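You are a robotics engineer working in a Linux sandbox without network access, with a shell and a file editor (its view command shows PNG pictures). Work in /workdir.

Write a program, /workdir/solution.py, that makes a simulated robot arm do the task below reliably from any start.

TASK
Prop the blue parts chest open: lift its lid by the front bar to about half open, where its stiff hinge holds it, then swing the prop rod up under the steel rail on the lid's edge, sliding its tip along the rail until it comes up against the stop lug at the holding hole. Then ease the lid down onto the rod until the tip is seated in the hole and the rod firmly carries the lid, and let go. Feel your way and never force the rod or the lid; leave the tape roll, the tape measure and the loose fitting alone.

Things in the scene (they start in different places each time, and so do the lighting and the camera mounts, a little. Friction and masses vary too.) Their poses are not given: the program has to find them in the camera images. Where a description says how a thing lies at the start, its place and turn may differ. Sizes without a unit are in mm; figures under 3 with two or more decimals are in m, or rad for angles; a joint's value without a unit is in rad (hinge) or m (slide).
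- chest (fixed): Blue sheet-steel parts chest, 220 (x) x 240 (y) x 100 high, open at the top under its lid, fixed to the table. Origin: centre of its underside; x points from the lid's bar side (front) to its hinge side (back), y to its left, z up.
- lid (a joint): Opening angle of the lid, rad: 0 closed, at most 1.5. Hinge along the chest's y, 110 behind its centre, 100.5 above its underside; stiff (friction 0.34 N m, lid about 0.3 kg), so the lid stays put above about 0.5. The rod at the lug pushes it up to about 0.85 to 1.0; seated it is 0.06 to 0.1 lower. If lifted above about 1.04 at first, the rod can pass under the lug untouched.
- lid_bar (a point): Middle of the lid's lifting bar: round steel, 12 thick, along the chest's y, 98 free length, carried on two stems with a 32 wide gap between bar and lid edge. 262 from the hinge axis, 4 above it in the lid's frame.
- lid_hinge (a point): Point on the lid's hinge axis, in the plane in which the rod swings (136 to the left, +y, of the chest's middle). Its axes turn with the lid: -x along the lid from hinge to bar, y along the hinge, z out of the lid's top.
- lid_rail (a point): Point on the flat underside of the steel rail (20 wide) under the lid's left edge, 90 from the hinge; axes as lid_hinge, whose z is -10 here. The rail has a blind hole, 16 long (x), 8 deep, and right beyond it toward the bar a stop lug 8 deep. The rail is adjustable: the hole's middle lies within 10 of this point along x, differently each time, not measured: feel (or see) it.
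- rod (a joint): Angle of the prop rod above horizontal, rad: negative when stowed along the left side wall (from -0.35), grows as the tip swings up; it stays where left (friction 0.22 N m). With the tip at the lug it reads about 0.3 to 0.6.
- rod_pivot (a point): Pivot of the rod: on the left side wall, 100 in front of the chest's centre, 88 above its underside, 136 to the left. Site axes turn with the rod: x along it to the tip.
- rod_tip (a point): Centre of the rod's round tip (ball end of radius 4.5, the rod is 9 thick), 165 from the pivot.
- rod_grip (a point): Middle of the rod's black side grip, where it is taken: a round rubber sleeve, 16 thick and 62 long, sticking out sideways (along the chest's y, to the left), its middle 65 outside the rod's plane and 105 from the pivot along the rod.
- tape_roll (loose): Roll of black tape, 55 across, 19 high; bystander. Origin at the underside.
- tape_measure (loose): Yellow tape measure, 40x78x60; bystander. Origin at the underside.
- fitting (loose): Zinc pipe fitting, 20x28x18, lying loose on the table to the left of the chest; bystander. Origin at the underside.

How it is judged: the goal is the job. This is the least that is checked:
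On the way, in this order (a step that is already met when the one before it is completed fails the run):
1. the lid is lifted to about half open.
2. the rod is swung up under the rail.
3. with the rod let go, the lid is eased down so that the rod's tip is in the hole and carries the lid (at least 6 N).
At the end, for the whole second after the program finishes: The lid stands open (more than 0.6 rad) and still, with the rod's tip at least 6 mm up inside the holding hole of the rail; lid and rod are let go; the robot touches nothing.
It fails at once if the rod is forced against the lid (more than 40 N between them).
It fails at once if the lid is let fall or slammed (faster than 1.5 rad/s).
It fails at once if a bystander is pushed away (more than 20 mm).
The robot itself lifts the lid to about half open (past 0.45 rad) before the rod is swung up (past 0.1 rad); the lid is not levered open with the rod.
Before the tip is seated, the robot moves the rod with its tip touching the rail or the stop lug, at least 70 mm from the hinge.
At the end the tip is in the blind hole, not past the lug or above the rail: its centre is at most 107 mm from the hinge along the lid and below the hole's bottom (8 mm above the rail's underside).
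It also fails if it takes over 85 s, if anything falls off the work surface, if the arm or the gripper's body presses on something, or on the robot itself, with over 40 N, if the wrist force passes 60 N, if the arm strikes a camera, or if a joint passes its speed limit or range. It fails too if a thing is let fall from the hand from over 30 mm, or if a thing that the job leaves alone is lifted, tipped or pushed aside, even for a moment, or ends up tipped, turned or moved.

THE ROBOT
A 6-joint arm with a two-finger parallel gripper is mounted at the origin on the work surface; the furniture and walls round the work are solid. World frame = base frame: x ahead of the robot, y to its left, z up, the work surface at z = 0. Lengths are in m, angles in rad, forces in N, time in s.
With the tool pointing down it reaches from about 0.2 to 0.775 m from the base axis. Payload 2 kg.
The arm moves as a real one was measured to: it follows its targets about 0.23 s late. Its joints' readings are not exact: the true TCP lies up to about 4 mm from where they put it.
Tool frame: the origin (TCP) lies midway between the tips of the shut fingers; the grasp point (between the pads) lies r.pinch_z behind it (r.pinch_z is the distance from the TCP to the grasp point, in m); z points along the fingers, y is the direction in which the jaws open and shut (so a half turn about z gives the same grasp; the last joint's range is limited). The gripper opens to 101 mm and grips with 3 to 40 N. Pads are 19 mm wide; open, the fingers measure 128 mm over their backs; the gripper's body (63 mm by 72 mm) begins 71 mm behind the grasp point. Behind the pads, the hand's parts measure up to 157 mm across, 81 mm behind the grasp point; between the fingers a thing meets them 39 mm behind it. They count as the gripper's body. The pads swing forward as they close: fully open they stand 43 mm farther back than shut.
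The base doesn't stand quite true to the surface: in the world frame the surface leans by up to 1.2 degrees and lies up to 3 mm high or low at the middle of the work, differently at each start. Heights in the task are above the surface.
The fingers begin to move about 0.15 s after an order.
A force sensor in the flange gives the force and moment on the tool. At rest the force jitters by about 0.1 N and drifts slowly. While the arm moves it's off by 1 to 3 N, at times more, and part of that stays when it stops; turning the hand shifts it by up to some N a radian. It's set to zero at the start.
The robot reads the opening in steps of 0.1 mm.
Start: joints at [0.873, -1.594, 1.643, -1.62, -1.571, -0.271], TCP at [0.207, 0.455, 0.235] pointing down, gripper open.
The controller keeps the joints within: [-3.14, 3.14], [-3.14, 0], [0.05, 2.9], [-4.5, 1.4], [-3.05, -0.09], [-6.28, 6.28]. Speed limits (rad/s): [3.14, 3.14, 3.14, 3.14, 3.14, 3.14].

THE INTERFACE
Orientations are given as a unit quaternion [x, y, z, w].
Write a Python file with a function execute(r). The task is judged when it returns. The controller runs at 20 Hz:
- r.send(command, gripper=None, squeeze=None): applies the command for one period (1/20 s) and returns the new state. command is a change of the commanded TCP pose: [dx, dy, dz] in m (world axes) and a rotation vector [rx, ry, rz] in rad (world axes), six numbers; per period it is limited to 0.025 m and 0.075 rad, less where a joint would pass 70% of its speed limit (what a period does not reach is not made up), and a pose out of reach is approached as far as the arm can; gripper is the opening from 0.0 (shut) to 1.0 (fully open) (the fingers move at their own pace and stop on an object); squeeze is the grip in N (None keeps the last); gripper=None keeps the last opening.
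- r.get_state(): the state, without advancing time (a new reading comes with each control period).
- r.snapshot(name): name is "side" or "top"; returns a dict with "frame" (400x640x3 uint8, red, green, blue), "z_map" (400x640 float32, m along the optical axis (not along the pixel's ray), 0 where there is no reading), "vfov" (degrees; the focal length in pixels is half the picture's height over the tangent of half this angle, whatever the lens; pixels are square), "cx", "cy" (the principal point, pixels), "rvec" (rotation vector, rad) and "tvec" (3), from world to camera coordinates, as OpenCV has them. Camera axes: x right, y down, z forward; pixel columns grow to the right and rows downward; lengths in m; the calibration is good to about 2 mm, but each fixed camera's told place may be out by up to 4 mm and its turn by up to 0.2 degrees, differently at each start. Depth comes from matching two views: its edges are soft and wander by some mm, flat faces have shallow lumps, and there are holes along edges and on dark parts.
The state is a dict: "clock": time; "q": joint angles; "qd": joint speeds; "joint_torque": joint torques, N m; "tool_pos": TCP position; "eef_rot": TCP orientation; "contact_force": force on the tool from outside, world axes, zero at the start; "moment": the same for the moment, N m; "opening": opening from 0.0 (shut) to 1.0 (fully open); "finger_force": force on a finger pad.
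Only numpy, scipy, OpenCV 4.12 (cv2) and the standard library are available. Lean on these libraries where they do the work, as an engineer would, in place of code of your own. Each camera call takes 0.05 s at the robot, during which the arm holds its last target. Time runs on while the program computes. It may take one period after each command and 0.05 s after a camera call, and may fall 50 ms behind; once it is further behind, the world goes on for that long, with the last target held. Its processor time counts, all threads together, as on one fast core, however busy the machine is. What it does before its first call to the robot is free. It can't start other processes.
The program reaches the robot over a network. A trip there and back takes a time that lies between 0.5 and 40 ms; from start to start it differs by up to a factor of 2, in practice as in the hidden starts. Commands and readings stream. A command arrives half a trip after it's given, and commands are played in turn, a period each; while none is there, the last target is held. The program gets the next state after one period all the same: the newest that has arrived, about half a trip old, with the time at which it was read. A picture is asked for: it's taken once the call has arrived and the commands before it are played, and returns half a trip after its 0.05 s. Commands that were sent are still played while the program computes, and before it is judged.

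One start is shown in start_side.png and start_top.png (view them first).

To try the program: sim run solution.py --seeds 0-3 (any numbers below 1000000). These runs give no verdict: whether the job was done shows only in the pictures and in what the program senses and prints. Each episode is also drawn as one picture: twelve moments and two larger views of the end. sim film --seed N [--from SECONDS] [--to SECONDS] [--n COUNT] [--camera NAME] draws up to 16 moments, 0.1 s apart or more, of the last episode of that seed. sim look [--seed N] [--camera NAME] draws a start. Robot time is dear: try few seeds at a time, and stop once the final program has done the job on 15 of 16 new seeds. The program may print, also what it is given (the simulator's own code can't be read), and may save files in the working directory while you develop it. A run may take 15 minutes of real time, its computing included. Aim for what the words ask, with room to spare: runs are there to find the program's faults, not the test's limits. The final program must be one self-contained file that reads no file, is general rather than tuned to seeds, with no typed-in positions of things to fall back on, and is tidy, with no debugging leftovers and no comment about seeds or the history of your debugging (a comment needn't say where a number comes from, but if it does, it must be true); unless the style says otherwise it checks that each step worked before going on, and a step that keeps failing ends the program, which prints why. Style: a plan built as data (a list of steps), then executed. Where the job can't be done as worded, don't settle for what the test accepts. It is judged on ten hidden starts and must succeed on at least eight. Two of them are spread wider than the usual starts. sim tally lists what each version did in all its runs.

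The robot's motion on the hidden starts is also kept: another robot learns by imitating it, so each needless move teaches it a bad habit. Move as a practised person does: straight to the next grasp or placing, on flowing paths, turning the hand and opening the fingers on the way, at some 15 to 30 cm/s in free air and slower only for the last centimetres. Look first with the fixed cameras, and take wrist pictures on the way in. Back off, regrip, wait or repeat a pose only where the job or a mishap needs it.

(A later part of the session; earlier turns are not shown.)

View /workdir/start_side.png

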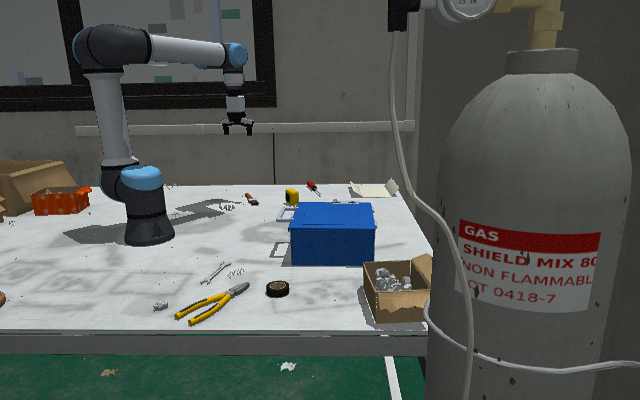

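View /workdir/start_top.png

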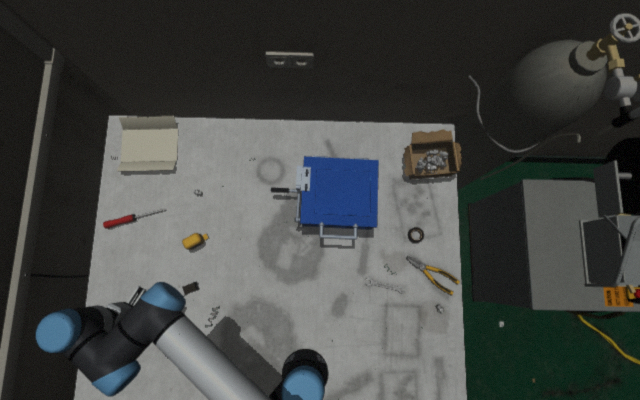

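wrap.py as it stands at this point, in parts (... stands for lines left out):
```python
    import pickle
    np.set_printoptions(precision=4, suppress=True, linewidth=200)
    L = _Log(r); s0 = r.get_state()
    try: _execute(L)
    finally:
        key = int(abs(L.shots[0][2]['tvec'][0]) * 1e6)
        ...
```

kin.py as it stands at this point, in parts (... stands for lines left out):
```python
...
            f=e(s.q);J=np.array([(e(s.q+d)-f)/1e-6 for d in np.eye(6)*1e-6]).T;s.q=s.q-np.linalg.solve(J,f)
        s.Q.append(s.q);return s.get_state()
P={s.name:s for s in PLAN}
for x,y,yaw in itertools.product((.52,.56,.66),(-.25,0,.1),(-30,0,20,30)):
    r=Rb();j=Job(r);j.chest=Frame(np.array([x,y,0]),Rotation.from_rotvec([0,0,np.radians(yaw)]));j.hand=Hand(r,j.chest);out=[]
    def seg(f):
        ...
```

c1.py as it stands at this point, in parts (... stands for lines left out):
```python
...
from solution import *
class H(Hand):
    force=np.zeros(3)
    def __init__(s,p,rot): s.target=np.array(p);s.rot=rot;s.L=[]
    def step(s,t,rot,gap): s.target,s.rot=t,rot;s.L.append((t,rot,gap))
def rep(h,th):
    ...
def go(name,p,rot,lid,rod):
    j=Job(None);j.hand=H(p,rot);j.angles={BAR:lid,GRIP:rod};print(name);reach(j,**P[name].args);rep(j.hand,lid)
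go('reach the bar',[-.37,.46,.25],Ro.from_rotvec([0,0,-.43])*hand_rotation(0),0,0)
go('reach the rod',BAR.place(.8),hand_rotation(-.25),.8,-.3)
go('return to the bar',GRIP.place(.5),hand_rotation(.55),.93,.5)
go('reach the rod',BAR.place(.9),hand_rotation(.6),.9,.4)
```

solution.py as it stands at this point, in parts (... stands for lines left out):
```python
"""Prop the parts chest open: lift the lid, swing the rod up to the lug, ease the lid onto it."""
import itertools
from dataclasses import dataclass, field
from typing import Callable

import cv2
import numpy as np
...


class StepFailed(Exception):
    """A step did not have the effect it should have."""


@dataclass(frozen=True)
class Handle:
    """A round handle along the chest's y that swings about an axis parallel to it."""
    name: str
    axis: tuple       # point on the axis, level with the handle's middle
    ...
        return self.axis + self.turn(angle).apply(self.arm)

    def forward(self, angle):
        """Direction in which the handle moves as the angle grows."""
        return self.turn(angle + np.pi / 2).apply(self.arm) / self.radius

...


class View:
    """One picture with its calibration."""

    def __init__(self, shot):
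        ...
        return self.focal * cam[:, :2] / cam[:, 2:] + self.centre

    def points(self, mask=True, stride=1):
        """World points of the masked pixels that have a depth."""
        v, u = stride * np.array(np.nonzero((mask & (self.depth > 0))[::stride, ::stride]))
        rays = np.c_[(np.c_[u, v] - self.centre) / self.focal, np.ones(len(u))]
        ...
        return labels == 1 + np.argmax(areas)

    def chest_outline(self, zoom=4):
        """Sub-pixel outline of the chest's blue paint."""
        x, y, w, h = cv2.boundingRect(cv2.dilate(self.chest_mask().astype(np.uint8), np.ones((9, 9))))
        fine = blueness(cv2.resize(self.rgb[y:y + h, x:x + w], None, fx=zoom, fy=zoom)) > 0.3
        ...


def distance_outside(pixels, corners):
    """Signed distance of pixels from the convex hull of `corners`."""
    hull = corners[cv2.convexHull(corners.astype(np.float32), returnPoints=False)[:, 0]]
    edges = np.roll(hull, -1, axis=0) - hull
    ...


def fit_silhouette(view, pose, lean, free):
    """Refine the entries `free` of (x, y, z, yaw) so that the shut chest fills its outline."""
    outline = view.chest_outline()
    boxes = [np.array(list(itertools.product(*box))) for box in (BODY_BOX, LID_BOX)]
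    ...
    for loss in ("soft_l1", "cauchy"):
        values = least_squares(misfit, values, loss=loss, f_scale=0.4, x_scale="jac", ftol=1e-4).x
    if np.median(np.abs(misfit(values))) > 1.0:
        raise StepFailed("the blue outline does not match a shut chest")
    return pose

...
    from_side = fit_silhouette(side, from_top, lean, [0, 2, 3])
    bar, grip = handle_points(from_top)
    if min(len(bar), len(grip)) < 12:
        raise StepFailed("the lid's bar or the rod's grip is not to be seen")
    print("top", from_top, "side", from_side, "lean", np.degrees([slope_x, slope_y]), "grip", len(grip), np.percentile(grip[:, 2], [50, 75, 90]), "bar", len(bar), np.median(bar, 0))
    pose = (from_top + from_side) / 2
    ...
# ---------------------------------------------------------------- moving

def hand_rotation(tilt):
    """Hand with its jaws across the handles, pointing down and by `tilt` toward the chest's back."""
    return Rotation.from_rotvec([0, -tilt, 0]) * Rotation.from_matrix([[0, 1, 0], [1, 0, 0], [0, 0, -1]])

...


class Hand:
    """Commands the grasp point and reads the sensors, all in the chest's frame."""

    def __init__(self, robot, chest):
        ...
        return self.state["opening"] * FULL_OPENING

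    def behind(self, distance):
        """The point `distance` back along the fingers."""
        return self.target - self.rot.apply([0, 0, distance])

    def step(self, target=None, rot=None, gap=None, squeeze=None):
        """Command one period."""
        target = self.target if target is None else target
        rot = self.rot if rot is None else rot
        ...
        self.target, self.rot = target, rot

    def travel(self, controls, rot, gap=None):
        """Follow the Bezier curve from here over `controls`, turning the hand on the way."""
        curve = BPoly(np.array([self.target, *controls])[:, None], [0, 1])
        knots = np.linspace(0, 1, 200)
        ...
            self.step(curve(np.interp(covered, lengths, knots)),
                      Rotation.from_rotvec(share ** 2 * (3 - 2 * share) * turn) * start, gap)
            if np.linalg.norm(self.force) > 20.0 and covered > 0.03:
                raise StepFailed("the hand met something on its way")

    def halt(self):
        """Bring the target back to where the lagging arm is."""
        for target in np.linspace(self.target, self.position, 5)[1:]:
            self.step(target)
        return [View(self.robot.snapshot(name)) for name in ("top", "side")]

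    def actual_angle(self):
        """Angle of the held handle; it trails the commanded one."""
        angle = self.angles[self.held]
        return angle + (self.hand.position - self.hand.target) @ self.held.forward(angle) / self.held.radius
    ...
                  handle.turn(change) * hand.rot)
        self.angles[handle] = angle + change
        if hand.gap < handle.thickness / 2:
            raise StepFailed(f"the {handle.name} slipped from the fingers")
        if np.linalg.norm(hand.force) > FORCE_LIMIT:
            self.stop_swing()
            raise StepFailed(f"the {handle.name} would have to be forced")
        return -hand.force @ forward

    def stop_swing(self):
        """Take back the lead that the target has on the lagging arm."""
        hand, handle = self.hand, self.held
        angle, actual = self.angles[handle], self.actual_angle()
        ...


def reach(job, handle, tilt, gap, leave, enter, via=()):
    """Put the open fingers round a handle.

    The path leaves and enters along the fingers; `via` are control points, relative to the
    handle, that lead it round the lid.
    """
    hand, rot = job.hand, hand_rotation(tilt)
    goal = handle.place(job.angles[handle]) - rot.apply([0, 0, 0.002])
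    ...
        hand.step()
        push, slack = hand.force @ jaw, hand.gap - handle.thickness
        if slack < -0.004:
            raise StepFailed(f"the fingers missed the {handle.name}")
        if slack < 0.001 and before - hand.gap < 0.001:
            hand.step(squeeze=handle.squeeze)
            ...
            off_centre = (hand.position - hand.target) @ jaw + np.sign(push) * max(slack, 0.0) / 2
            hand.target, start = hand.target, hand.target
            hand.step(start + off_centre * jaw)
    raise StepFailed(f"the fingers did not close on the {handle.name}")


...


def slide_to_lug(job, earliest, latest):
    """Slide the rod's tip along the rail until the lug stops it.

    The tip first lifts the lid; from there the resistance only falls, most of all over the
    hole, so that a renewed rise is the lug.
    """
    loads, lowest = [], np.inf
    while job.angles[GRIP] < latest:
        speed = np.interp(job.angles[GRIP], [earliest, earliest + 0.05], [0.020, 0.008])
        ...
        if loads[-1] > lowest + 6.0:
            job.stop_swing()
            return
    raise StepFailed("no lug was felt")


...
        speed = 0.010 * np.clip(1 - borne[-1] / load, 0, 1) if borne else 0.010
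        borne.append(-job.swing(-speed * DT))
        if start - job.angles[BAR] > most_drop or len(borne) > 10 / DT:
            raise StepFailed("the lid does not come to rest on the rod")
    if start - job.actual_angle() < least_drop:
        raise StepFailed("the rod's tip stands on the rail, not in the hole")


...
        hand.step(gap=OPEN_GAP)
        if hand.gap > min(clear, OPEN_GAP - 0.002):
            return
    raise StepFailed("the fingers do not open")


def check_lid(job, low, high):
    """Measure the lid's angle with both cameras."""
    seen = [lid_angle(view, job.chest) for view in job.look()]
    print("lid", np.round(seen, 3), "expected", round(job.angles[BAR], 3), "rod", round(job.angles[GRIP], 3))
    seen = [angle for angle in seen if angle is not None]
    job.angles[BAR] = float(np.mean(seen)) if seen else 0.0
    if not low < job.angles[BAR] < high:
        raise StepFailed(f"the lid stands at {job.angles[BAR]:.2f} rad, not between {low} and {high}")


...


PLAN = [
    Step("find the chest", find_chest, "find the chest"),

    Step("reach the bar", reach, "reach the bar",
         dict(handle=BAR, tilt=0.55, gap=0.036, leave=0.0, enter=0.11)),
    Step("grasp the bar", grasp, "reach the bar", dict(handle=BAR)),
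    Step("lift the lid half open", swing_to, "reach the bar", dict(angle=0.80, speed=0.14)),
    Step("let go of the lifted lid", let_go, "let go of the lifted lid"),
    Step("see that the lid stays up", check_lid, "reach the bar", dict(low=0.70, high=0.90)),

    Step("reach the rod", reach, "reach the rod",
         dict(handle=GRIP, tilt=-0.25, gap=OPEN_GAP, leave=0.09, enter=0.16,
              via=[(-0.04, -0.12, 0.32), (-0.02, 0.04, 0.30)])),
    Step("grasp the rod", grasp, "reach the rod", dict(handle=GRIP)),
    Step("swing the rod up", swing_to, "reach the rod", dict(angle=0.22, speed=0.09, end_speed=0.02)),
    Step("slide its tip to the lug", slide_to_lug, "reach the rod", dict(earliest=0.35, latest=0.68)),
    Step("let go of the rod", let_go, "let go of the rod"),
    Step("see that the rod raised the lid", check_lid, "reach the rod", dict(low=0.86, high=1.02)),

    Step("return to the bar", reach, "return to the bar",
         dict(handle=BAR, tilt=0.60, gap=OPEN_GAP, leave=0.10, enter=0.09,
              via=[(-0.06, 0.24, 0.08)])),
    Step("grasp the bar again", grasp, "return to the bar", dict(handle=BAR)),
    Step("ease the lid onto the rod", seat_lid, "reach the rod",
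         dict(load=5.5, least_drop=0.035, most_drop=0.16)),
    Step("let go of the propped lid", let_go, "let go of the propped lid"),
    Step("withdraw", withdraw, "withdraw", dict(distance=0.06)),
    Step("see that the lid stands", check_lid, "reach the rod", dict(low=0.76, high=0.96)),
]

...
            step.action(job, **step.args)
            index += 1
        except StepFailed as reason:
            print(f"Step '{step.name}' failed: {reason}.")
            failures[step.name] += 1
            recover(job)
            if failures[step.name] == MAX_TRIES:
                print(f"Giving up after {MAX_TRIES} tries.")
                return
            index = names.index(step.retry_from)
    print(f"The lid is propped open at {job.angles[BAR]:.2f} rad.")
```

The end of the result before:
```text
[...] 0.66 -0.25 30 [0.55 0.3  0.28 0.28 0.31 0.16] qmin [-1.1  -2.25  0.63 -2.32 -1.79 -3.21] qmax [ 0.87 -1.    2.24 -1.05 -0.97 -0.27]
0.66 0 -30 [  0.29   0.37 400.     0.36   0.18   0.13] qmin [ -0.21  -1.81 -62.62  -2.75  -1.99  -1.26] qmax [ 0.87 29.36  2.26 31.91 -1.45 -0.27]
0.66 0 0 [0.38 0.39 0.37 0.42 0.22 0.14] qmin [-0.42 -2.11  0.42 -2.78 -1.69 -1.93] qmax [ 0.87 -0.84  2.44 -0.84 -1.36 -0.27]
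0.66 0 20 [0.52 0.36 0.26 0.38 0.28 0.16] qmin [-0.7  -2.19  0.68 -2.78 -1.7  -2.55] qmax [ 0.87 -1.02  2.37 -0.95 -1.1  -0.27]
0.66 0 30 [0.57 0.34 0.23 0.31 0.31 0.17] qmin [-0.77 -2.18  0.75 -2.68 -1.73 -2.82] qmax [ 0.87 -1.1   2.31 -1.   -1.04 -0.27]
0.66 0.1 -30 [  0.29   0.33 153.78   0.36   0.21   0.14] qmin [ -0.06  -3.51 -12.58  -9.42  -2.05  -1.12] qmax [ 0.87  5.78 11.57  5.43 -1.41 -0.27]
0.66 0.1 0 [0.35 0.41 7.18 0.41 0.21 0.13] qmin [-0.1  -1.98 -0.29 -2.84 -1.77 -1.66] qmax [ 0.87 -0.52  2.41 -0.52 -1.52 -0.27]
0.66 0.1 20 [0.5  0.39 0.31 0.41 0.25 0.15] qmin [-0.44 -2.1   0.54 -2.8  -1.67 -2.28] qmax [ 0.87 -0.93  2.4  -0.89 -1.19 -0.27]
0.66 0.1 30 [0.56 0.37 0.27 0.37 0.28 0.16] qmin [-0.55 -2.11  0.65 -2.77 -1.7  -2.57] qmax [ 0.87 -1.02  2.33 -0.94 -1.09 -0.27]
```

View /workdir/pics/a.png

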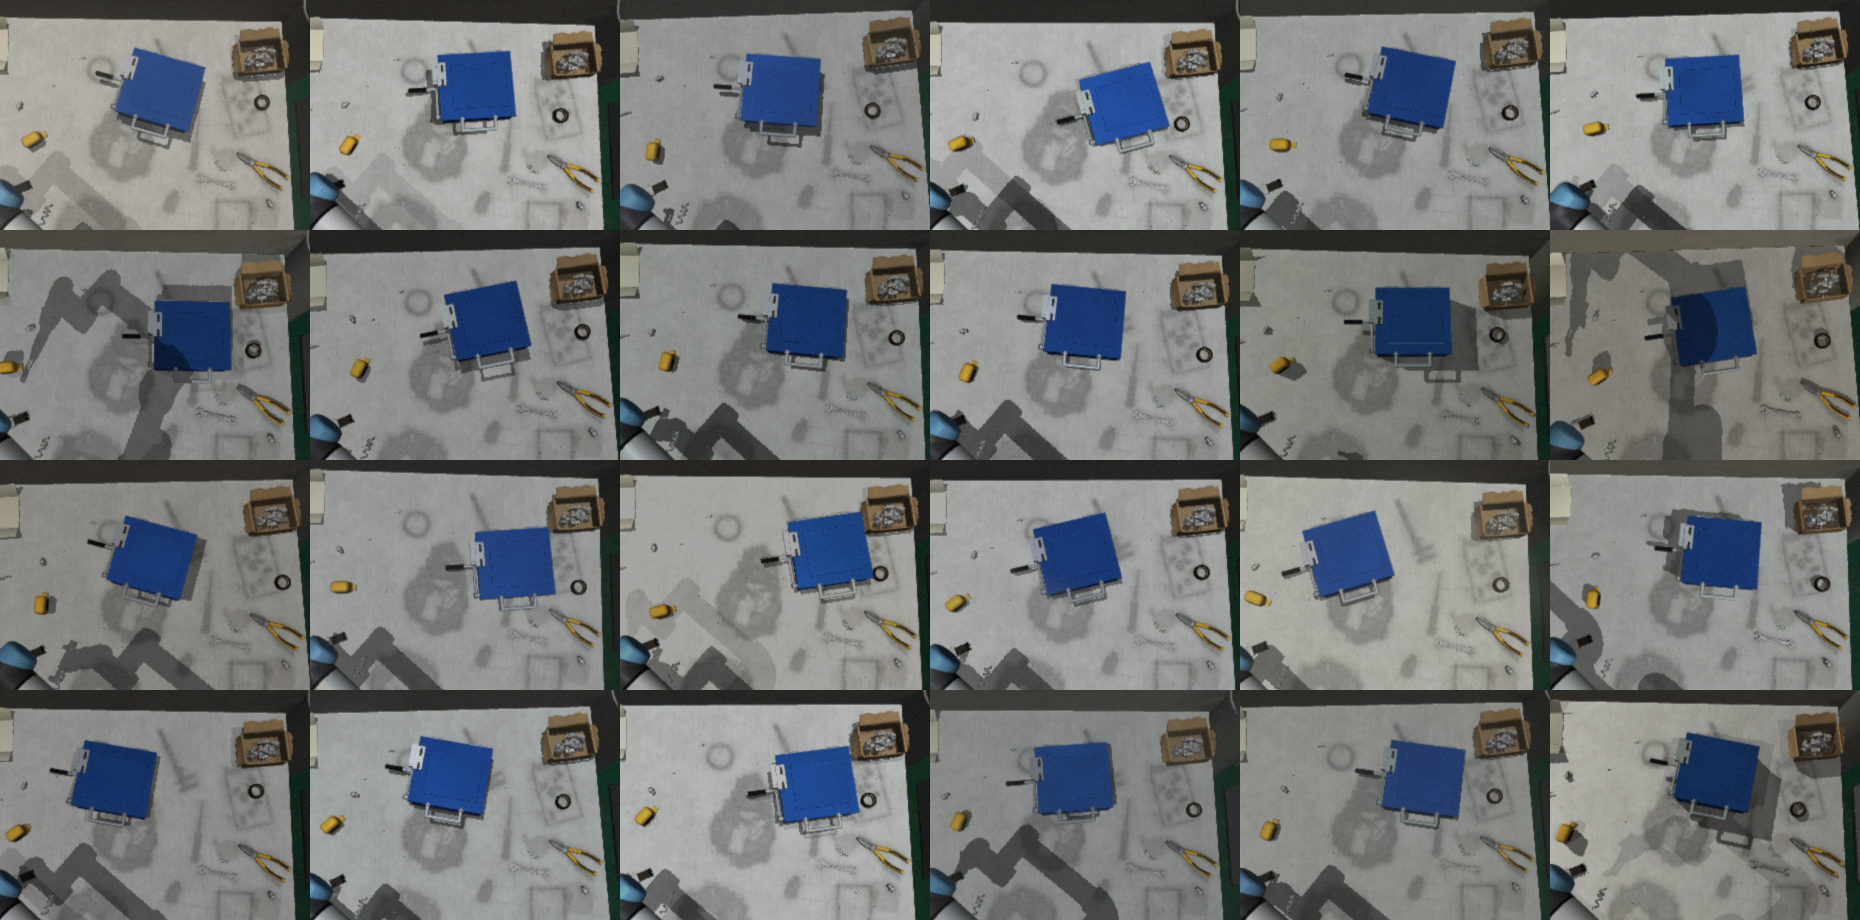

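```bash
cd /workdir; cat > solution.py <<'E'
"""Prop the parts chest open: lift the lid, swing the rod up to the lug, ease the lid onto it.

The fixed cameras give the chest's frame and the lid's angle; the rail, the lug and the seat are
felt with the force sensor. Units are m, rad, N and s; places are in the chest's frame.
"""
import itertools
from dataclasses import dataclass, field
from typing import Callable

import cv2
import numpy as np
from scipy.interpolate import BPoly
from scipy.optimize import least_squares
from scipy.spatial.transform import Rotation

DT = 0.05
MAX_TRIES = 3

FULL_GAP = 0.101            # between the pads, fully open
OPEN_GAP = 0.042            # enough to pass over either handle
WRIST_LENGTH = 0.32         # from the grasp point back to the wrist
WRIST_OFFSET = 0.133        # of the wrist, sideways from the plane of the arm
BASE_RATE = 1.4             # fastest planned turn of the base joint
FREE_SPEED = 0.28
FREE_ACCEL = 0.6
BUMP_FORCE = 20.0           # ends a move in free air
FORCE_LIMIT = 38.0          # ends a move with a handle in the hand
YIELD_FORCE = 1.5           # side forces above this are given way to,
YIELD_SPRING = 0.00002      # at once (m/N)
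YIELD_RATE = 0.00028        # and for as long as they last (m/s/N)

# The shut chest as two boxes: (x range, y range, z range).
BODY_BOX = ((-0.110, 0.110), (-0.120, 0.120), (0.0, 0.100))
LID_BOX = ((-0.114, 0.110), (-0.124, 0.124), (0.1005, 0.1065))
ROD_STOWED = -0.30


class StepFailed(Exception):
    """A step did not have the effect it should have."""


@dataclass(frozen=True)
class Handle:
    """A round handle along the chest's y that swings about an axis parallel to it."""
    name: str
    axis: tuple       # point on the axis, abreast of where the handle is taken
    arm: tuple        # from there to the handle at angle zero
    sense: float      # +1 if a growing angle turns about +y, else -1
    thickness: float
    squeeze: float

    @property
    def radius(self):
        return np.linalg.norm(self.arm)

    def turn(self, angle):
        return Rotation.from_rotvec([0, self.sense * angle, 0])

    def place(self, angle):
        return self.axis + self.turn(angle).apply(self.arm)

    def forward(self, angle):
        """Direction in which the handle moves as the angle grows."""
        return self.turn(angle + np.pi / 2).apply(self.arm) / self.radius


BAR = Handle("lid's bar", (0.110, 0.0, 0.1005), (-0.262, 0.0, 0.004), 1.0, 0.012, 12.0)
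GRIP = Handle("rod's grip", (-0.100, 0.203, 0.088), (0.105, 0.0, 0.0), -1.0, 0.016, 25.0)


@dataclass(frozen=True)
class Frame:
    origin: np.ndarray
    rot: Rotation

    def to_world(self, points):
        return self.origin + self.rot.apply(points)

    def to_local(self, points):
        return self.rot.inv().apply(points - self.origin)


# ---------------------------------------------------------------- seeing

def blueness(rgb):
    return (rgb[..., 2] - rgb[..., 0]) / (rgb[..., 2] + rgb[..., 0] + 10)


class View:
    """One picture with its calibration."""

    def __init__(self, shot):
        self.rgb = shot["frame"].astype(np.float32)
        self.depth = shot["z_map"]
        self.focal = 0.5 * self.depth.shape[0] / np.tan(np.radians(shot["vfov"]) / 2)
        self.centre = np.array([shot["cx"], shot["cy"]])
        self.rot = Rotation.from_rotvec(np.array(shot["rvec"], float)).as_matrix()
        self.shift = np.array(shot["tvec"], float)
        self.blue = (blueness(self.rgb) > 0.45) & (self.rgb[..., 2] > 1.45 * self.rgb[..., 1])

    def project(self, points):
        cam = points @ self.rot.T + self.shift
        return self.focal * cam[:, :2] / cam[:, 2:] + self.centre

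    def points(self, mask=True, stride=1):
        """World points of the masked pixels that have a depth."""
        v, u = stride * np.array(np.nonzero((mask & (self.depth > 0))[::stride, ::stride]))
        rays = np.c_[(np.c_[u, v] - self.centre) / self.focal, np.ones(len(u))]
        return (rays * self.depth[v, u, None] - self.shift) @ self.rot

    def chest_mask(self):
        solid = cv2.morphologyEx(self.blue.astype(np.uint8), cv2.MORPH_OPEN, np.ones((3, 3)))
        count, labels, stats, _ = cv2.connectedComponentsWithStats(solid)
        areas = stats[1:, cv2.CC_STAT_AREA]
        if count < 2 or areas.max() < 1500:
            raise StepFailed("no blue chest is in the picture")
        return labels == 1 + np.argmax(areas)

    def chest_outline(self, zoom=4):
        """Sub-pixel outline of the chest's blue paint."""
        x, y, w, h = cv2.boundingRect(cv2.dilate(self.chest_mask().astype(np.uint8), np.ones((9, 9))))
        fine = blueness(cv2.resize(self.rgb[y:y + h, x:x + w], None, fx=zoom, fy=zoom)) > 0.3
        contours, _ = cv2.findContours(fine.astype(np.uint8), cv2.RETR_EXTERNAL, cv2.CHAIN_APPROX_NONE)
        return (max(contours, key=cv2.contourArea)[::zoom, 0] + 0.5) / zoom - 0.5 + (x, y)


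def points_near(points, centre, half_size):
    return points[np.all(np.abs(points - centre) < half_size, axis=1)]


def fit_table(view, near):
    """Slopes along x and y, and height, of the work surface around the place `near`."""
    points = view.points(stride=4) - (*near, 0)
    points = points[(np.abs(points[:, 2]) < 0.025) & (np.hypot(points[:, 0], points[:, 1]) < 0.55)]
    basis = np.c_[points[:, :2], np.ones(len(points))]
    return least_squares(lambda c: basis @ c - points[:, 2], np.zeros(3), jac=lambda c: basis,
                         loss="cauchy", f_scale=0.004).x


def chest_frame(pose, lean):
    """Frame of a chest at (x, y, z, yaw) on the leaning table."""
    return Frame(np.array(pose[:3]), lean * Rotation.from_rotvec([0, 0, pose[3]]))


def distance_outside(pixels, corners):
    """Signed distance of pixels from the convex hull of `corners`."""
    hull = corners[cv2.convexHull(corners.astype(np.float32), returnPoints=False)[:, 0]]
    edges = np.roll(hull, -1, axis=0) - hull
    normals = np.c_[edges[:, 1], -edges[:, 0]] / np.linalg.norm(edges, axis=1)[:, None]
    return (pixels @ normals.T - np.sum(hull * normals, axis=1)).max(axis=1)


def fit_silhouette(view, pose, lean, free):
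    """Refine the entries `free` of (x, y, z, yaw) so that the shut chest fills its outline."""
    outline = view.chest_outline()
    boxes = [np.array(list(itertools.product(*box))) for box in (BODY_BOX, LID_BOX)]
    pose = np.array(pose)

    def misfit(values):
        pose[free] = values[:-1]
        frame = chest_frame(pose, lean)
        gaps = [distance_outside(outline, view.project(frame.to_world(box))) for box in boxes]
        return np.min(gaps, axis=0) - values[-1]      # the last value takes up the edge's blur

    values = np.r_[pose[free], 0.0]
    for loss in ("soft_l1", "cauchy"):
        values = least_squares(misfit, values, loss=loss, f_scale=0.4, x_scale="jac", ftol=1e-4).x
    if np.median(np.abs(misfit(values))) > 1.0:
        raise StepFailed("the blue outline does not match a shut chest")
    return pose


def locate_chest(top, side):
    """The chest's frame: fitted in each view, then averaged, as each camera has its own error."""
    paint = top.points(top.chest_mask())
    lid = paint[paint[:, 2] > np.median(paint[:, 2]) - 0.015]
    centre, _, turn = cv2.minAreaRect(lid[:, :2].astype(np.float32))
    tables = np.array([fit_table(view, centre) for view in (top, side)])
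    slope_x, slope_y = tables[:, :2].mean(axis=0)
    lean = Rotation.from_rotvec([slope_y, -slope_x, 0])
    cloud = points_near(top.points(), (*centre, 0.1), 0.3)

    def handle_evidence(pose):
        local = chest_frame(pose, lean).to_local(cloud)
        return min(len(points_near(local, BAR.place(0.0), (0.020, 0.045, 0.035))),
                   len(points_near(local, GRIP.place(ROD_STOWED), (0.025, 0.030, 0.030))))

    guess = max(((*centre, tables[0, 2], np.radians(turn + quarter)) for quarter in (0, 90, 180, 270)),
                key=handle_evidence)
    from_top = fit_silhouette(top, guess, lean, free=[0, 1, 3])
    if handle_evidence(from_top) < 5:
        raise StepFailed("the lid's bar or the rod's grip is not to be seen")
    from_side = fit_silhouette(side, from_top, lean, free=[0, 2, 3])
    return chest_frame(from_top + (0.5, 0.5, 0.5, 0.25) * (from_side - from_top), lean)


def lid_angle(view, chest):
    """Angle of the lid from the blue points above the chest's rim; None if there are too few."""
    x, y, z = (chest.to_local(view.points(view.blue)) - BAR.axis).T
    radius = np.hypot(x, z)
    on_lid = (np.abs(y) < 0.135) & (radius > 0.10) & (radius < 0.23) & (z > 0.02)
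    if on_lid.sum() < 30:
        return None
    return np.median((np.arctan2(z, -x) - 0.006 / radius)[on_lid])      # its top is 6 mm off the axis


# ---------------------------------------------------------------- moving

def hand_rotation(tilt):
    """Hand with its jaws across the handles, pointing down and by `tilt` toward the chest's back."""
    return Rotation.from_rotvec([0, -tilt, 0]) * Rotation.from_matrix([[0, 1, 0], [1, 0, 0], [0, 0, -1]])


def profile(along, top_speed, accel, end_speed=0.0):
    """Distances covered period by period, from rest, within `top_speed` at the stations `along`."""
    caps = np.broadcast_to(top_speed, along.shape).copy()
    caps[[0, -1]] = 0.0, end_speed
    speeds = np.sqrt(np.min(caps ** 2 + 2 * accel * np.abs(along - along[:, None]), axis=1))
    times = np.r_[0, np.cumsum(2 * np.diff(along) / (speeds[1:] + speeds[:-1]))]
    return np.interp(np.linspace(0, times[-1], int(np.ceil(times[-1] / DT)) + 1), times, along)


class Hand:
    """Commands the grasp point and reads the sensors, all in the chest's frame."""

    def __init__(self, robot, chest):
        self.robot, self.chest = robot, chest
        self.state = robot.get_state()
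        self.rot = chest.rot.inv() * Rotation.from_quat(self.state["eef_rot"])
        self.target = self.position
        self.force_zero = np.zeros(3)

    @property
    def position(self):
        back = Rotation.from_quat(self.state["eef_rot"]).apply([0, 0, self.robot.pinch_z])
        return self.chest.to_local(self.state["tool_pos"] - back)

    @property
    def force(self):
        return self.chest.rot.inv().apply(self.state["contact_force"]) - self.force_zero

    @property
    def gap(self):
        return self.state["opening"] * FULL_GAP

    def behind(self, distance):
        """The point `distance` back along the fingers."""
        return self.target - self.rot.apply([0, 0, distance])

    def step(self, target=None, rot=None, gap=None, squeeze=None):
        """Command one period."""
        target = self.target if target is None else target
        rot = self.rot if rot is None else rot
        tip = [0, 0, self.robot.pinch_z]
        shift = target + rot.apply(tip) - self.target - self.rot.apply(tip)
        turn = (rot * self.rot.inv()).as_rotvec()
        self.state = self.robot.send(self.chest.rot.apply([shift, turn]).ravel(), squeeze=squeeze,
                                     gripper=None if gap is None else gap / FULL_GAP)
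        self.target, self.rot = target, rot

    def travel(self, controls, rot, gap=None):
        """Follow the Bezier curve from here over `controls`, turning the hand on the way."""
        curve = BPoly(np.array([self.target, *controls])[:, None], [0, 1])
        knots = np.linspace(0, 1, 200)
        along = np.r_[0, np.cumsum(np.linalg.norm(np.diff(curve(knots), axis=0), axis=1))]
        start, turn = self.rot, (rot * self.rot.inv()).as_rotvec()

        def poses(covered):
            share = np.clip((covered / along[-1] - 0.04) / 0.86, 0, 1)[:, None]
            return (curve(np.interp(covered, along, knots)),
                    Rotation.from_rotvec(share ** 2 * (3 - 2 * share) * turn) * start)

        # Where the wrist passes close to the base, the base joint sets the pace.
        places, rots = poses(along)
        x, y, _ = self.chest.to_world(places - rots.apply([0, 0, WRIST_LENGTH])).T
        base = np.arctan2(y, x) - np.arcsin(np.minimum(WRIST_OFFSET / np.hypot(x, y), 1.0))
        top_speed = 1 / np.maximum(1 / FREE_SPEED, np.abs(np.gradient(base, along)) / BASE_RATE)
        for place, turned in zip(*poses(profile(along, top_speed, FREE_ACCEL)[1:])):
            self.step(place, turned, gap)
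            if np.linalg.norm(self.force) > BUMP_FORCE and np.linalg.norm(place - places[0]) > 0.06:
                raise StepFailed("the hand met something on its way")

    def halt(self):
        """Bring the target back to where the lagging arm is."""
        for target in np.linspace(self.target, self.position, 5)[1:]:
            self.step(target)


class Job:
    """What the steps share: the robot, the chest's frame, and the state of lid and rod."""

    def __init__(self, robot):
        self.robot = robot
        self.chest = self.hand = self.held = None
        self.angles = {BAR: 0.0, GRIP: ROD_STOWED}      # as commanded while held, else as last known
        self.side_force = np.zeros(3)

    def look(self):
        return [View(self.robot.snapshot(name)) for name in ("top", "side")]

    def actual_angle(self):
        """Angle of the held handle; it trails the commanded one."""
        angle, lag = self.angles[self.held], self.hand.position - self.hand.target
        return angle + lag @ self.held.forward(angle) / self.held.radius

    def carry(self, change, give=0.0):
        """Turn the hand with the held handle, which thus does not roll between the pads."""
        hand, handle = self.hand, self.held
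        angle = self.angles[handle]
        hand.step(hand.target + give + handle.place(angle + change) - handle.place(angle),
                  handle.turn(change) * hand.rot)
        self.angles[handle] = angle + change

    def swing(self, distance):
        """Move the held handle along its arc, yielding sideways; return the force against it."""
        hand, handle = self.hand, self.held
        forward = handle.forward(self.actual_angle())
        side = hand.force - forward * (hand.force @ forward)
        side *= 1 - YIELD_FORCE / max(np.linalg.norm(side), YIELD_FORCE)
        self.carry(distance / handle.radius, YIELD_RATE * DT * side + YIELD_SPRING * (side - self.side_force))
        self.side_force = side
        if hand.gap < handle.thickness / 2:
            raise StepFailed(f"the {handle.name} slipped from the fingers")
        if np.linalg.norm(hand.force) > FORCE_LIMIT:
            self.stop_swing()
            raise StepFailed(f"the {handle.name} would have to be forced")
        return -hand.force @ forward

    def stop_swing(self):
        """Take back the lead that the target has on the lagging arm."""
        self.carry(self.actual_angle() - self.angles[self.held])


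# ---------------------------------------------------------------- steps

def find_chest(job):
    job.chest = locate_chest(*job.look())
    job.hand = Hand(job.robot, job.chest)


def reach(job, handle, tilt, gap, leave, via, enter):
    """Put the open fingers round a handle.

    The path leaves and enters along the fingers; `via` holds control points, relative to the
    handle, that lead it round the lid.
    """
    hand, rot = job.hand, hand_rotation(tilt)
    pointing = rot.apply([0, 0, 1])
    goal = handle.place(job.angles[handle]) - 0.002 * pointing
    controls = [goal - 0.5 * enter * pointing, goal]
    if np.linalg.norm(goal - hand.target) > 0.1:
        lead_out = [hand.behind(leave)] if leave else []
        controls = [*lead_out, *(goal + point for point in via), goal - enter * pointing, *controls]
    hand.travel(controls, rot, gap)


def grasp(job, handle):
    """Close gently as the arm settles, centre the hand on the handle, then squeeze."""
    hand = job.hand
    jaw = hand.rot.apply([0, 1, 0])
    unloaded = []
    for period in range(6):      # the fingers start late and have not arrived when this ends
        hand.step(gap=0.0 if period >= 2 else None, squeeze=5.0)
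        unloaded.append(hand.force)
    hand.force_zero = hand.force_zero + np.mean(unloaded[-3:], axis=0)
    off_centre = 0.0
    for _ in range(40):
        before = hand.gap
        hand.step(hand.target + off_centre * jaw)
        push, slack, closing = hand.force @ jaw, hand.gap - handle.thickness, before - hand.gap
        if slack < -0.004:
            raise StepFailed(f"the fingers missed the {handle.name}")
        off_centre = 0.0
        if abs(push) > 4.0 and closing < 0.003:      # one finger has stalled on the handle
            off_centre = (hand.position - hand.target) @ jaw + np.sign(push) * max(slack, 0.0) / 2
        if slack < 0.001 and closing < 0.001:
            hand.step(hand.target + off_centre * jaw, squeeze=handle.squeeze)
            job.held, job.side_force = handle, np.zeros(3)
            return
    raise StepFailed(f"the fingers did not close on the {handle.name}")


def swing_up(job, angle, speed, end_speed=0.0):
    """Swing the held handle up to an angle; with an end speed, the next step carries on."""
    length = (angle - job.angles[job.held]) * job.held.radius
    if length > 0.001:
        for distance in np.diff(profile(np.linspace(0, length, 200), speed, 0.3, end_speed)):
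            job.swing(distance)
    if not end_speed:
        for _ in range(3):
            job.swing(0.0)


def slide_to_lug(job, rail_by, lug_by):
    """Slide the rod's tip along the rail until the lug stops it.

    The load on the grip rises when the tip meets the rail and starts to lift the lid. From
    there it only falls, most of all over the hole, so a second rise is the lug. So is a first
    rise that comes later than `rail_by`, and any load well above what lifting the lid takes.
    """
    loads, lowest, lug_from, on_rail = [], np.inf, rail_by, False
    while job.angles[GRIP] < lug_by:
        speed = np.interp(job.angles[GRIP], [lug_from, lug_from + 0.04], [0.020, 0.009])
        loads.append(job.swing(speed * DT))
        angle, level = job.actual_angle(), np.median(loads[-5:])
        lowest = level if on_rail and angle < lug_from else min(lowest, level)
        if loads[-1] > 30.0 or (angle > lug_from and loads[-1] > lowest + 8.0):
            job.stop_swing()
            return
        if not on_rail and angle < rail_by and loads[-1] > lowest + 6.0:
            on_rail, lug_from = True, max(angle + 0.09, rail_by - 0.07)
    raise StepFailed("no lug was felt")


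def seat_lid(job, load, least_drop, most_drop):
    """Ease the lid down until the rod has borne `load`, at the bar, for a moment."""
    start, sliding, borne = job.angles[BAR], [0.0], [0.0]
    while min(borne[-5:]) < 0.85 * load:
        push = -job.swing(-0.011 * DT * np.clip(1 - borne[-1] / load, 0, 1))
        drop = start - job.actual_angle()
        if drop < least_drop:      # so far only the hinge's friction should resist
            sliding.append(push)
        borne.append(push - np.clip(np.median(sliding), -3.0, 3.0))
        if drop > most_drop or len(borne) * DT > 10.0:
            raise StepFailed("the lid does not come to rest on the rod")
    if drop < least_drop:
        raise StepFailed("the rod's tip stands on the rail, not in the hole")


def let_go(job):
    """Open the fingers until they are clear of either handle; they finish on the way."""
    job.held = None
    for _ in range(20):
        job.hand.step(gap=OPEN_GAP)
        if job.hand.gap > OPEN_GAP / 2:
            return
    raise StepFailed("the fingers do not open")


def check_lid(job, low, high):
    """Measure the lid's angle with both cameras."""
    seen = [lid_angle(view, job.chest) for view in job.look()]
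    seen = [angle for angle in seen if angle is not None]
    job.angles[BAR] = np.mean(seen) if seen else 0.0
    if not low < job.angles[BAR] < high:
        raise StepFailed(f"the lid stands at {job.angles[BAR]:.2f} rad, not between {low} and {high}")


def withdraw(job, distance):
    job.hand.travel([job.hand.behind(distance)], job.hand.rot)


# ---------------------------------------------------------------- plan

@dataclass(frozen=True)
class Step:
    name: str
    action: Callable
    args: dict = field(default_factory=dict)
    retry_from: str = ""      # where the plan resumes if this step fails; by default, with itself


PLAN = [
    Step("find the chest", find_chest),

    Step("reach the bar", reach, dict(handle=BAR, tilt=0.50, gap=0.035, leave=0.0, via=[], enter=0.11)),
    Step("grasp the bar", grasp, dict(handle=BAR), "reach the bar"),
    Step("lift the lid half open", swing_up, dict(angle=0.80, speed=0.105), "reach the bar"),
    Step("let go of the lifted lid", let_go),
    Step("see that the lid stays up", check_lid, dict(low=0.70, high=0.88), "reach the bar"),

    Step("reach the rod", reach, dict(handle=GRIP, tilt=-0.05, gap=OPEN_GAP, leave=0.09,
                                      via=[(-0.08, -0.12, 0.31), (-0.09, 0.04, 0.28)], enter=0.13)),
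    Step("grasp the rod", grasp, dict(handle=GRIP), "reach the rod"),
    Step("swing the rod up", swing_up, dict(angle=0.20, speed=0.08, end_speed=0.02), "reach the rod"),
    Step("slide its tip to the lug", slide_to_lug, dict(rail_by=0.41, lug_by=0.70), "reach the rod"),
    Step("let go of the rod", let_go),
    Step("see that the rod raised the lid", check_lid, dict(low=0.84, high=1.03), "reach the rod"),

    Step("return to the bar", reach, dict(handle=BAR, tilt=0.60, gap=OPEN_GAP, leave=0.09,
                                          via=[(-0.06, 0.24, 0.08)], enter=0.09)),
    Step("grasp the bar again", grasp, dict(handle=BAR), "return to the bar"),
    Step("ease the lid onto the rod", seat_lid, dict(load=5.0, least_drop=0.03, most_drop=0.16), "reach the rod"),
    Step("let go of the propped lid", let_go),
    Step("withdraw", withdraw, dict(distance=0.06)),
    Step("see that the lid stands", check_lid, dict(low=0.75, high=0.97)),
]


def recover(job, failed):
    """After a failed move: stop pushing, open the fingers and get clear."""
    if failed.action in (reach, grasp, swing_up, slide_to_lug, seat_lid):
        job.hand.halt()
        let_go(job)
        withdraw(job, 0.04)


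def execute(r):
    job = Job(r)
    names = [step.name for step in PLAN]
    failures = dict.fromkeys(names, 0)
    index = 0
    while index < len(PLAN):
        step = PLAN[index]
        try:
            step.action(job, **step.args)
            index += 1
        except StepFailed as reason:
            print(f"Step '{step.name}' failed: {reason}.")
            failures[step.name] += 1
            try:
                recover(job, step)
            except StepFailed as worse:
                print(f"Giving up: {worse}.")
                return
            if failures[step.name] == MAX_TRIES:
                print(f"Giving up after {MAX_TRIES} tries.")
                return
            index = names.index(step.retry_from or step.name)
    print(f"The lid is propped open at {job.angles[BAR]:.2f} rad.")
E
python3 - <<'E'
s=open('wrap.py').read()
s=s.replace("    try: _execute(L)","""    class A:
        def __init__(s, st): s.st = st
        def __eq__(s, o): return o is s.st.action
        def __call__(s, job, **k):
            L.mark(s.st.name); s.st.action(job, **k)
            if s.st.action in (check_lid, slide_to_lug, seat_lid): print(s.st.name, 'lid %.3f rod %.3f' % (job.angles[BAR], job.angles[GRIP]))
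    PLAN[:] = [Step(p.name, A(p), p.args, p.retry_from) for p in PLAN]
    try: _execute(L)""")
open('wrap.py','w').write(s)
E
sed -i 's/swing_to/swing_up/g; s/(.52,.56,.66),(-.25,0,.1),(-30,0,20,30)/(.51,.65),(-.27,-.08,.1),(-27,0,27)/' kin.py; OMP_NUM_THREADS=1 python3 kin.py
sed -i 's/def __init__(s,p,rot): /def __init__(s,p,rot): s.chest=Frame(np.array([.58,0,0]),Rotation.identity());/; s/hand_rotation(-.25),.8/hand_rotation(-.3),.8/; s/hand_rotation(.55),.93/hand_rotation(.75),.93/' c1.py; python3 c1.py
```

```text
0.51 -0.27 -27 [0.44 0.26 0.28 0.43 0.39 0.17] qmin [-1.05 -2.53  1.01 -3.2  -1.71 -2.09] qmax [ 0.87 -1.19  2.57 -1.01 -1.31 -0.27]
0.51 -0.27 0 [0.51 0.23 0.28 0.29 0.54 0.2 ] qmin [-1.43 -2.66  1.09 -2.95 -1.76 -2.98] qmax [ 0.87 -1.32  2.6  -1.09 -0.99 -0.27]
0.51 -0.27 27 [0.6  0.16 0.27 0.37 0.36 0.18] qmin [-1.42 -2.53  1.19 -2.17 -1.84 -3.57] qmax [ 0.87 -1.36  2.48 -1.22 -0.78 -0.27]
0.51 -0.08 -27 [0.35 0.27 0.27 0.37 0.35 0.16] qmin [-0.42 -2.32  1.15 -3.04 -2.05 -1.52] qmax [ 0.87 -1.19  2.62 -1.04 -1.51 -0.27]
0.51 -0.08 0 [0.52 0.23 0.29 0.42 0.46 0.21] qmin [-1.13 -2.72  1.22 -3.19 -1.69 -2.65] qmax [ 0.87 -1.37  2.63 -1.06 -1.12 -0.27]
0.51 -0.08 27 [0.62 0.19 0.28 0.34 0.65 0.21] qmin [-1.25 -2.65  1.3  -2.41 -1.8  -3.31] qmax [ 0.87 -1.49  2.7  -1.15 -0.79 -0.27]
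0.51 0.1 -27 [0.33 0.25 0.25 0.27 0.3  0.16] qmin [-0.08 -1.94  1.08 -2.74 -2.24 -1.2 ] qmax [ 0.87 -1.08  2.43 -1.06 -1.44 -0.27]
0.51 0.1 0 [0.49 0.24 0.28 0.4  0.37 0.17] qmin [-0.18 -2.4   1.16 -3.12 -1.95 -1.73] qmax [ 0.87 -1.22  2.65 -1.03 -1.49 -0.27]
0.51 0.1 27 [0.67 0.22 0.29 0.38 0.51 0.22] qmin [-0.83 -2.54  1.23 -3.12 -1.72 -2.84] qmax [ 0.87 -1.42  2.63 -1.07 -1.07 -0.27]
0.65 -0.27 -27 [0.24 0.38 0.5  0.44 0.32 0.13] qmin [-0.68 -2.11  0.19 -3.09 -1.76 -1.75] qmax [ 0.87 -0.78  2.34 -0.7  -1.47 -0.27]
0.65 -0.27 0 [0.42 0.35 0.36 0.41 0.4  0.15] qmin [-1.01 -2.27  0.44 -3.12 -1.73 -2.52] qmax [ 0.87 -0.9   2.32 -0.85 -1.12 -0.27]
0.65 -0.27 27 [0.53 0.25 0.39 0.29 0.4  0.16] qmin [-1.11 -2.25  0.62 -2.48 -1.83 -3.15] qmax [ 0.87 -0.98  2.31 -1.04 -0.79 -0.27]
0.65 -0.08 -27 [0.25 0.31 0.33 0.39 0.29 0.13] qmin [-0.33 -1.94  0.55 -2.96 -2.01 -1.44] qmax [ 0.87 -0.87  2.33 -0.87 -1.5  -0.27]
0.65 -0.08 0 [0.4  0.31 0.29 0.44 0.38 0.15] qmin [-0.64 -2.18  0.69 -3.19 -1.66 -2.15] qmax [ 0.87 -1.06  2.4  -0.92 -1.28 -0.27]
0.65 -0.08 27 [0.55 0.26 0.3  0.29 0.47 0.17] qmin [-0.88 -2.2   0.81 -2.91 -1.78 -2.89] qmax [ 0.87 -1.11  2.45 -1.03 -0.94 -0.27]
0.65 0.1 -27 [0.28 0.27 0.41 0.32 0.26 0.14] qmin [-0.07 -1.72  0.36 -2.7  -2.18 -1.18] qmax [ 0.87 -0.76  2.17 -0.86 -1.44 -0.27]
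0.65 0.1 0 [0.35 0.32 0.29 0.42 0.32 0.14] qmin [-0.1  -1.98  0.6  -3.09 -1.85 -1.66] qmax [ 0.87 -0.95  2.39 -0.88 -1.52 -0.27]
0.65 0.1 27 [0.54 0.3  0.28 0.42 0.42 0.16] qmin [-0.49 -2.09  0.72 -3.17 -1.71 -2.47] qmax [ 0.87 -1.07  2.36 -0.95 -1.14 -0.27]
reach the bar
T 2.5 max turn 0.028274382296056215
[-368.  456.  250.] {'lid': (406, 400), 'rail': (451, 441), 'stem': (434, 428), 'bar': (445, 438)}
[-364.  443.  248.] {'lid': (393, 388), 'rail': (439, 430), 'stem': (421, 415), 'bar': (432, 425)}
[-354.  417.  245.] {'lid': (367, 363), 'rail': (415, 407), 'stem': (394, 389), 'bar': (405, 399)}
[-341.  380.  241.] {'lid': (331, 331), 'rail': (382, 377), 'stem': (356, 354), 'bar': (367, 364)}
[-327.  341.  237.] {'lid': (295, 299), 'rail': (349, 348), 'stem': (317, 319), 'bar': (327, 329)}
[-313.  303.  232.] {'lid': (259, 269), 'rail': (318, 322), 'stem': (278, 286), 'bar': (289, 296)}
[-298.  265.  226.] {'lid': (225, 243), 'rail': (289, 298), 'stem': (240, 255), 'bar': (251, 264)}
[-284.  227.  220.] {'lid': (194, 219), 'rail': (262, 278), 'stem': (203, 226), 'bar': (214, 234)}
[-269.  189.  214.] {'lid': (166, 200), 'rail': (239, 261), 'stem': (168, 199), 'bar': (178, 207)}
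[-253.  152.  206.] {'lid': (143, 185), 'rail': (219, 245), 'stem': (135, 175), 'bar': (144, 182)}
[-237.  115.  197.] {'lid': (125, 172), 'rail': (201, 231), 'stem': (105, 154), 'bar': (112, 159)}
[-221.   79.  187.] {'lid': (107, 157), 'rail': (186, 216), 'stem': (81, 134), 'bar': (85, 138)}
[-203.   44.  173.] {'lid': (86, 138), 'rail': (176, 204), 'stem': (61, 114), 'bar': (63, 117)}
[-183.   15.  153.] {'lid': (58, 112), 'rail': (168, 190), 'stem': (44, 89), 'bar': (39, 90)}
[-166.    2.  129.] {'lid': (29, 83), 'rail': (159, 174), 'stem': (40, 65), 'bar': (16, 61)}
[-156.    0.  112.] {'lid': (10, 63), 'rail': (152, 161), 'stem': (39, 50), 'bar': (12, 42)}
[-153.    0.  106.] {'lid': (4, 57), 'rail': (150, 157), 'stem': (39, 45), 'bar': (12, 35)}
reach the rod
T 2.15 max turn 0.01298346835841134
[-69.   0. 293.] {'lid': (2, 56), 'rail': (148, 156), 'stem': (39, 44), 'bar': (15, 34)}
[-66.   1. 303.] {'lid': (13, 67), 'rail': (151, 163), 'stem': (38, 52), 'bar': (15, 45)}
[-62.   8. 325.] {'lid': (35, 89), 'rail': (157, 175), 'stem': (37, 69), 'bar': (22, 68)}
[-62.  38. 345.] {'lid': (56, 109), 'rail': (154, 180), 'stem': (34, 84), 'bar': (36, 87)}
[-63.  80. 345.] {'lid': (56, 110), 'rail': (139, 170), 'stem': (35, 84), 'bar': (41, 87)}
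[-61. 118. 330.] {'lid': (43, 97), 'rail': (121, 156), 'stem': (54, 80), 'bar': (65, 88)}
[-55. 151. 306.] {'lid': (27, 76), 'rail': (97, 133), 'stem': (80, 86), 'bar': (91, 96)}
[-45. 175. 274.] {'lid': (42, 57), 'rail': (68, 104), 'stem': (104, 92), 'bar': (115, 102)}
[-32. 192. 238.] {'lid': (58, 51), 'rail': (47, 75), 'stem': (121, 95), 'bar': (132, 106)}
[-20. 200. 199.] {'lid': (66, 40), 'rail': (44, 50), 'stem': (131, 103), 'bar': (148, 115)}
[ -9. 204. 159.] {'lid': (70, 43), 'rail': (48, 35), 'stem': (146, 99), 'bar': (170, 109)}
[ -1. 204. 118.] {'lid': (71, 43), 'rail': (48, 21), 'stem': (167, 85), 'bar': (195, 96)}
[  1. 203.  85.] {'lid': (76, 22), 'rail': (51, 21), 'stem': (188, 82), 'bar': (217, 94)}
[  1. 203.  66.] {'lid': (83, 19), 'rail': (57, 21), 'stem': (203, 82), 'bar': (232, 94)}
[  0. 203.  59.] {'lid': (86, 19), 'rail': (60, 21), 'stem': (208, 82), 'bar': (237, 94)}
return to the bar
T 1.9500000000000002 max turn 0.008845130152179317
[-12. 203. 143.] {'lid': (76, 56), 'rail': (50, 45), 'stem': (156, 94), 'bar': (184, 105)}
[-24. 204. 159.] {'lid': (76, 56), 'rail': (51, 57), 'stem': (149, 103), 'bar': (174, 114)}
[-40. 204. 188.] {'lid': (75, 54), 'rail': (53, 83), 'stem': (139, 111), 'bar': (158, 123)}
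[-56. 200. 226.] {'lid': (68, 61), 'rail': (73, 117), 'stem': (131, 105), 'bar': (143, 116)}
[-68. 189. 264.] {'lid': (55, 72), 'rail': (100, 150), 'stem': (118, 101), 'bar': (130, 112)}
[-78. 170. 299.] {'lid': (49, 92), 'rail': (128, 181), 'stem': (99, 100), 'bar': (110, 111)}
[-84. 141. 329.] {'lid': (60, 114), 'rail': (154, 207), 'stem': (72, 93), 'bar': (83, 102)}
[-86. 105. 349.] {'lid': (77, 131), 'rail': (171, 225), 'stem': (48, 91), 'bar': (57, 96)}
[-83.  65. 359.] {'lid': (84, 137), 'rail': (184, 234), 'stem': (40, 93), 'bar': (43, 95)}
[-74.  25. 354.] {'lid': (76, 128), 'rail': (190, 236), 'stem': (36, 84), 'bar': (35, 86)}
[-59.   3. 336.] {'lid': (53, 104), 'rail': (182, 223), 'stem': (39, 66), 'bar': (19, 62)}
[-48.   0. 320.] {'lid': (35, 85), 'rail': (170, 208), 'stem': (42, 51), 'bar': (16, 43)}
[-45.   0. 315.] {'lid': (29, 78), 'rail': (165, 202), 'stem': (42, 46), 'bar': (16, 36)}
reach the rod
T 2.15 max turn 0.03369232174852017
[-51.   0. 309.] {'lid': (29, 78), 'rail': (164, 201), 'stem': (41, 46), 'bar': (16, 36)}
[-56.   1. 318.] {'lid': (38, 88), 'rail': (171, 210), 'stem': (41, 53), 'bar': (16, 46)}
[-67.   7. 339.] {'lid': (60, 112), 'rail': (186, 228), 'stem': (37, 72), 'bar': (21, 70)}
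[-78.  29. 367.] {'lid': (89, 141), 'rail': (200, 247), 'stem': (46, 97), 'bar': (47, 99)}
[-81.  66. 386.] {'lid': (107, 159), 'rail': (203, 254), 'stem': (63, 115), 'bar': (65, 117)}
[-77. 107. 387.] {'lid': (105, 158), 'rail': (195, 249), 'stem': (73, 118), 'bar': (80, 123)}
[-67. 144. 372.] {'lid': (87, 140), 'rail': (174, 228), 'stem': (88, 117), 'bar': (98, 125)}
[-54. 173. 345.] {'lid': (67, 113), 'rail': (141, 193), 'stem': (104, 115), 'bar': (115, 125)}
[-39. 190. 310.] {'lid': (60, 85), 'rail': (105, 152), 'stem': (119, 112), 'bar': (131, 123)}
[-25. 200. 272.] {'lid': (66, 66), 'rail': (72, 112), 'stem': (129, 105), 'bar': (140, 117)}
[-13. 204. 232.] {'lid': (70, 49), 'rail': (50, 74), 'stem': (133, 106), 'bar': (147, 117)}
[ -5. 204. 191.] {'lid': (70, 43), 'rail': (48, 45), 'stem': (140, 106), 'bar': (161, 116)}
[ -2. 203. 158.] {'lid': (69, 43), 'rail': (47, 28), 'stem': (153, 88), 'bar': (178, 100)}
[ -3. 203. 138.] {'lid': (70, 43), 'rail': (47, 21), 'stem': (163, 83), 'bar': (190, 94)}
[ -3. 203. 131.] {'lid': (70, 43), 'rail': (47, 21), 'stem': (167, 82), 'bar': (194, 93)}
```

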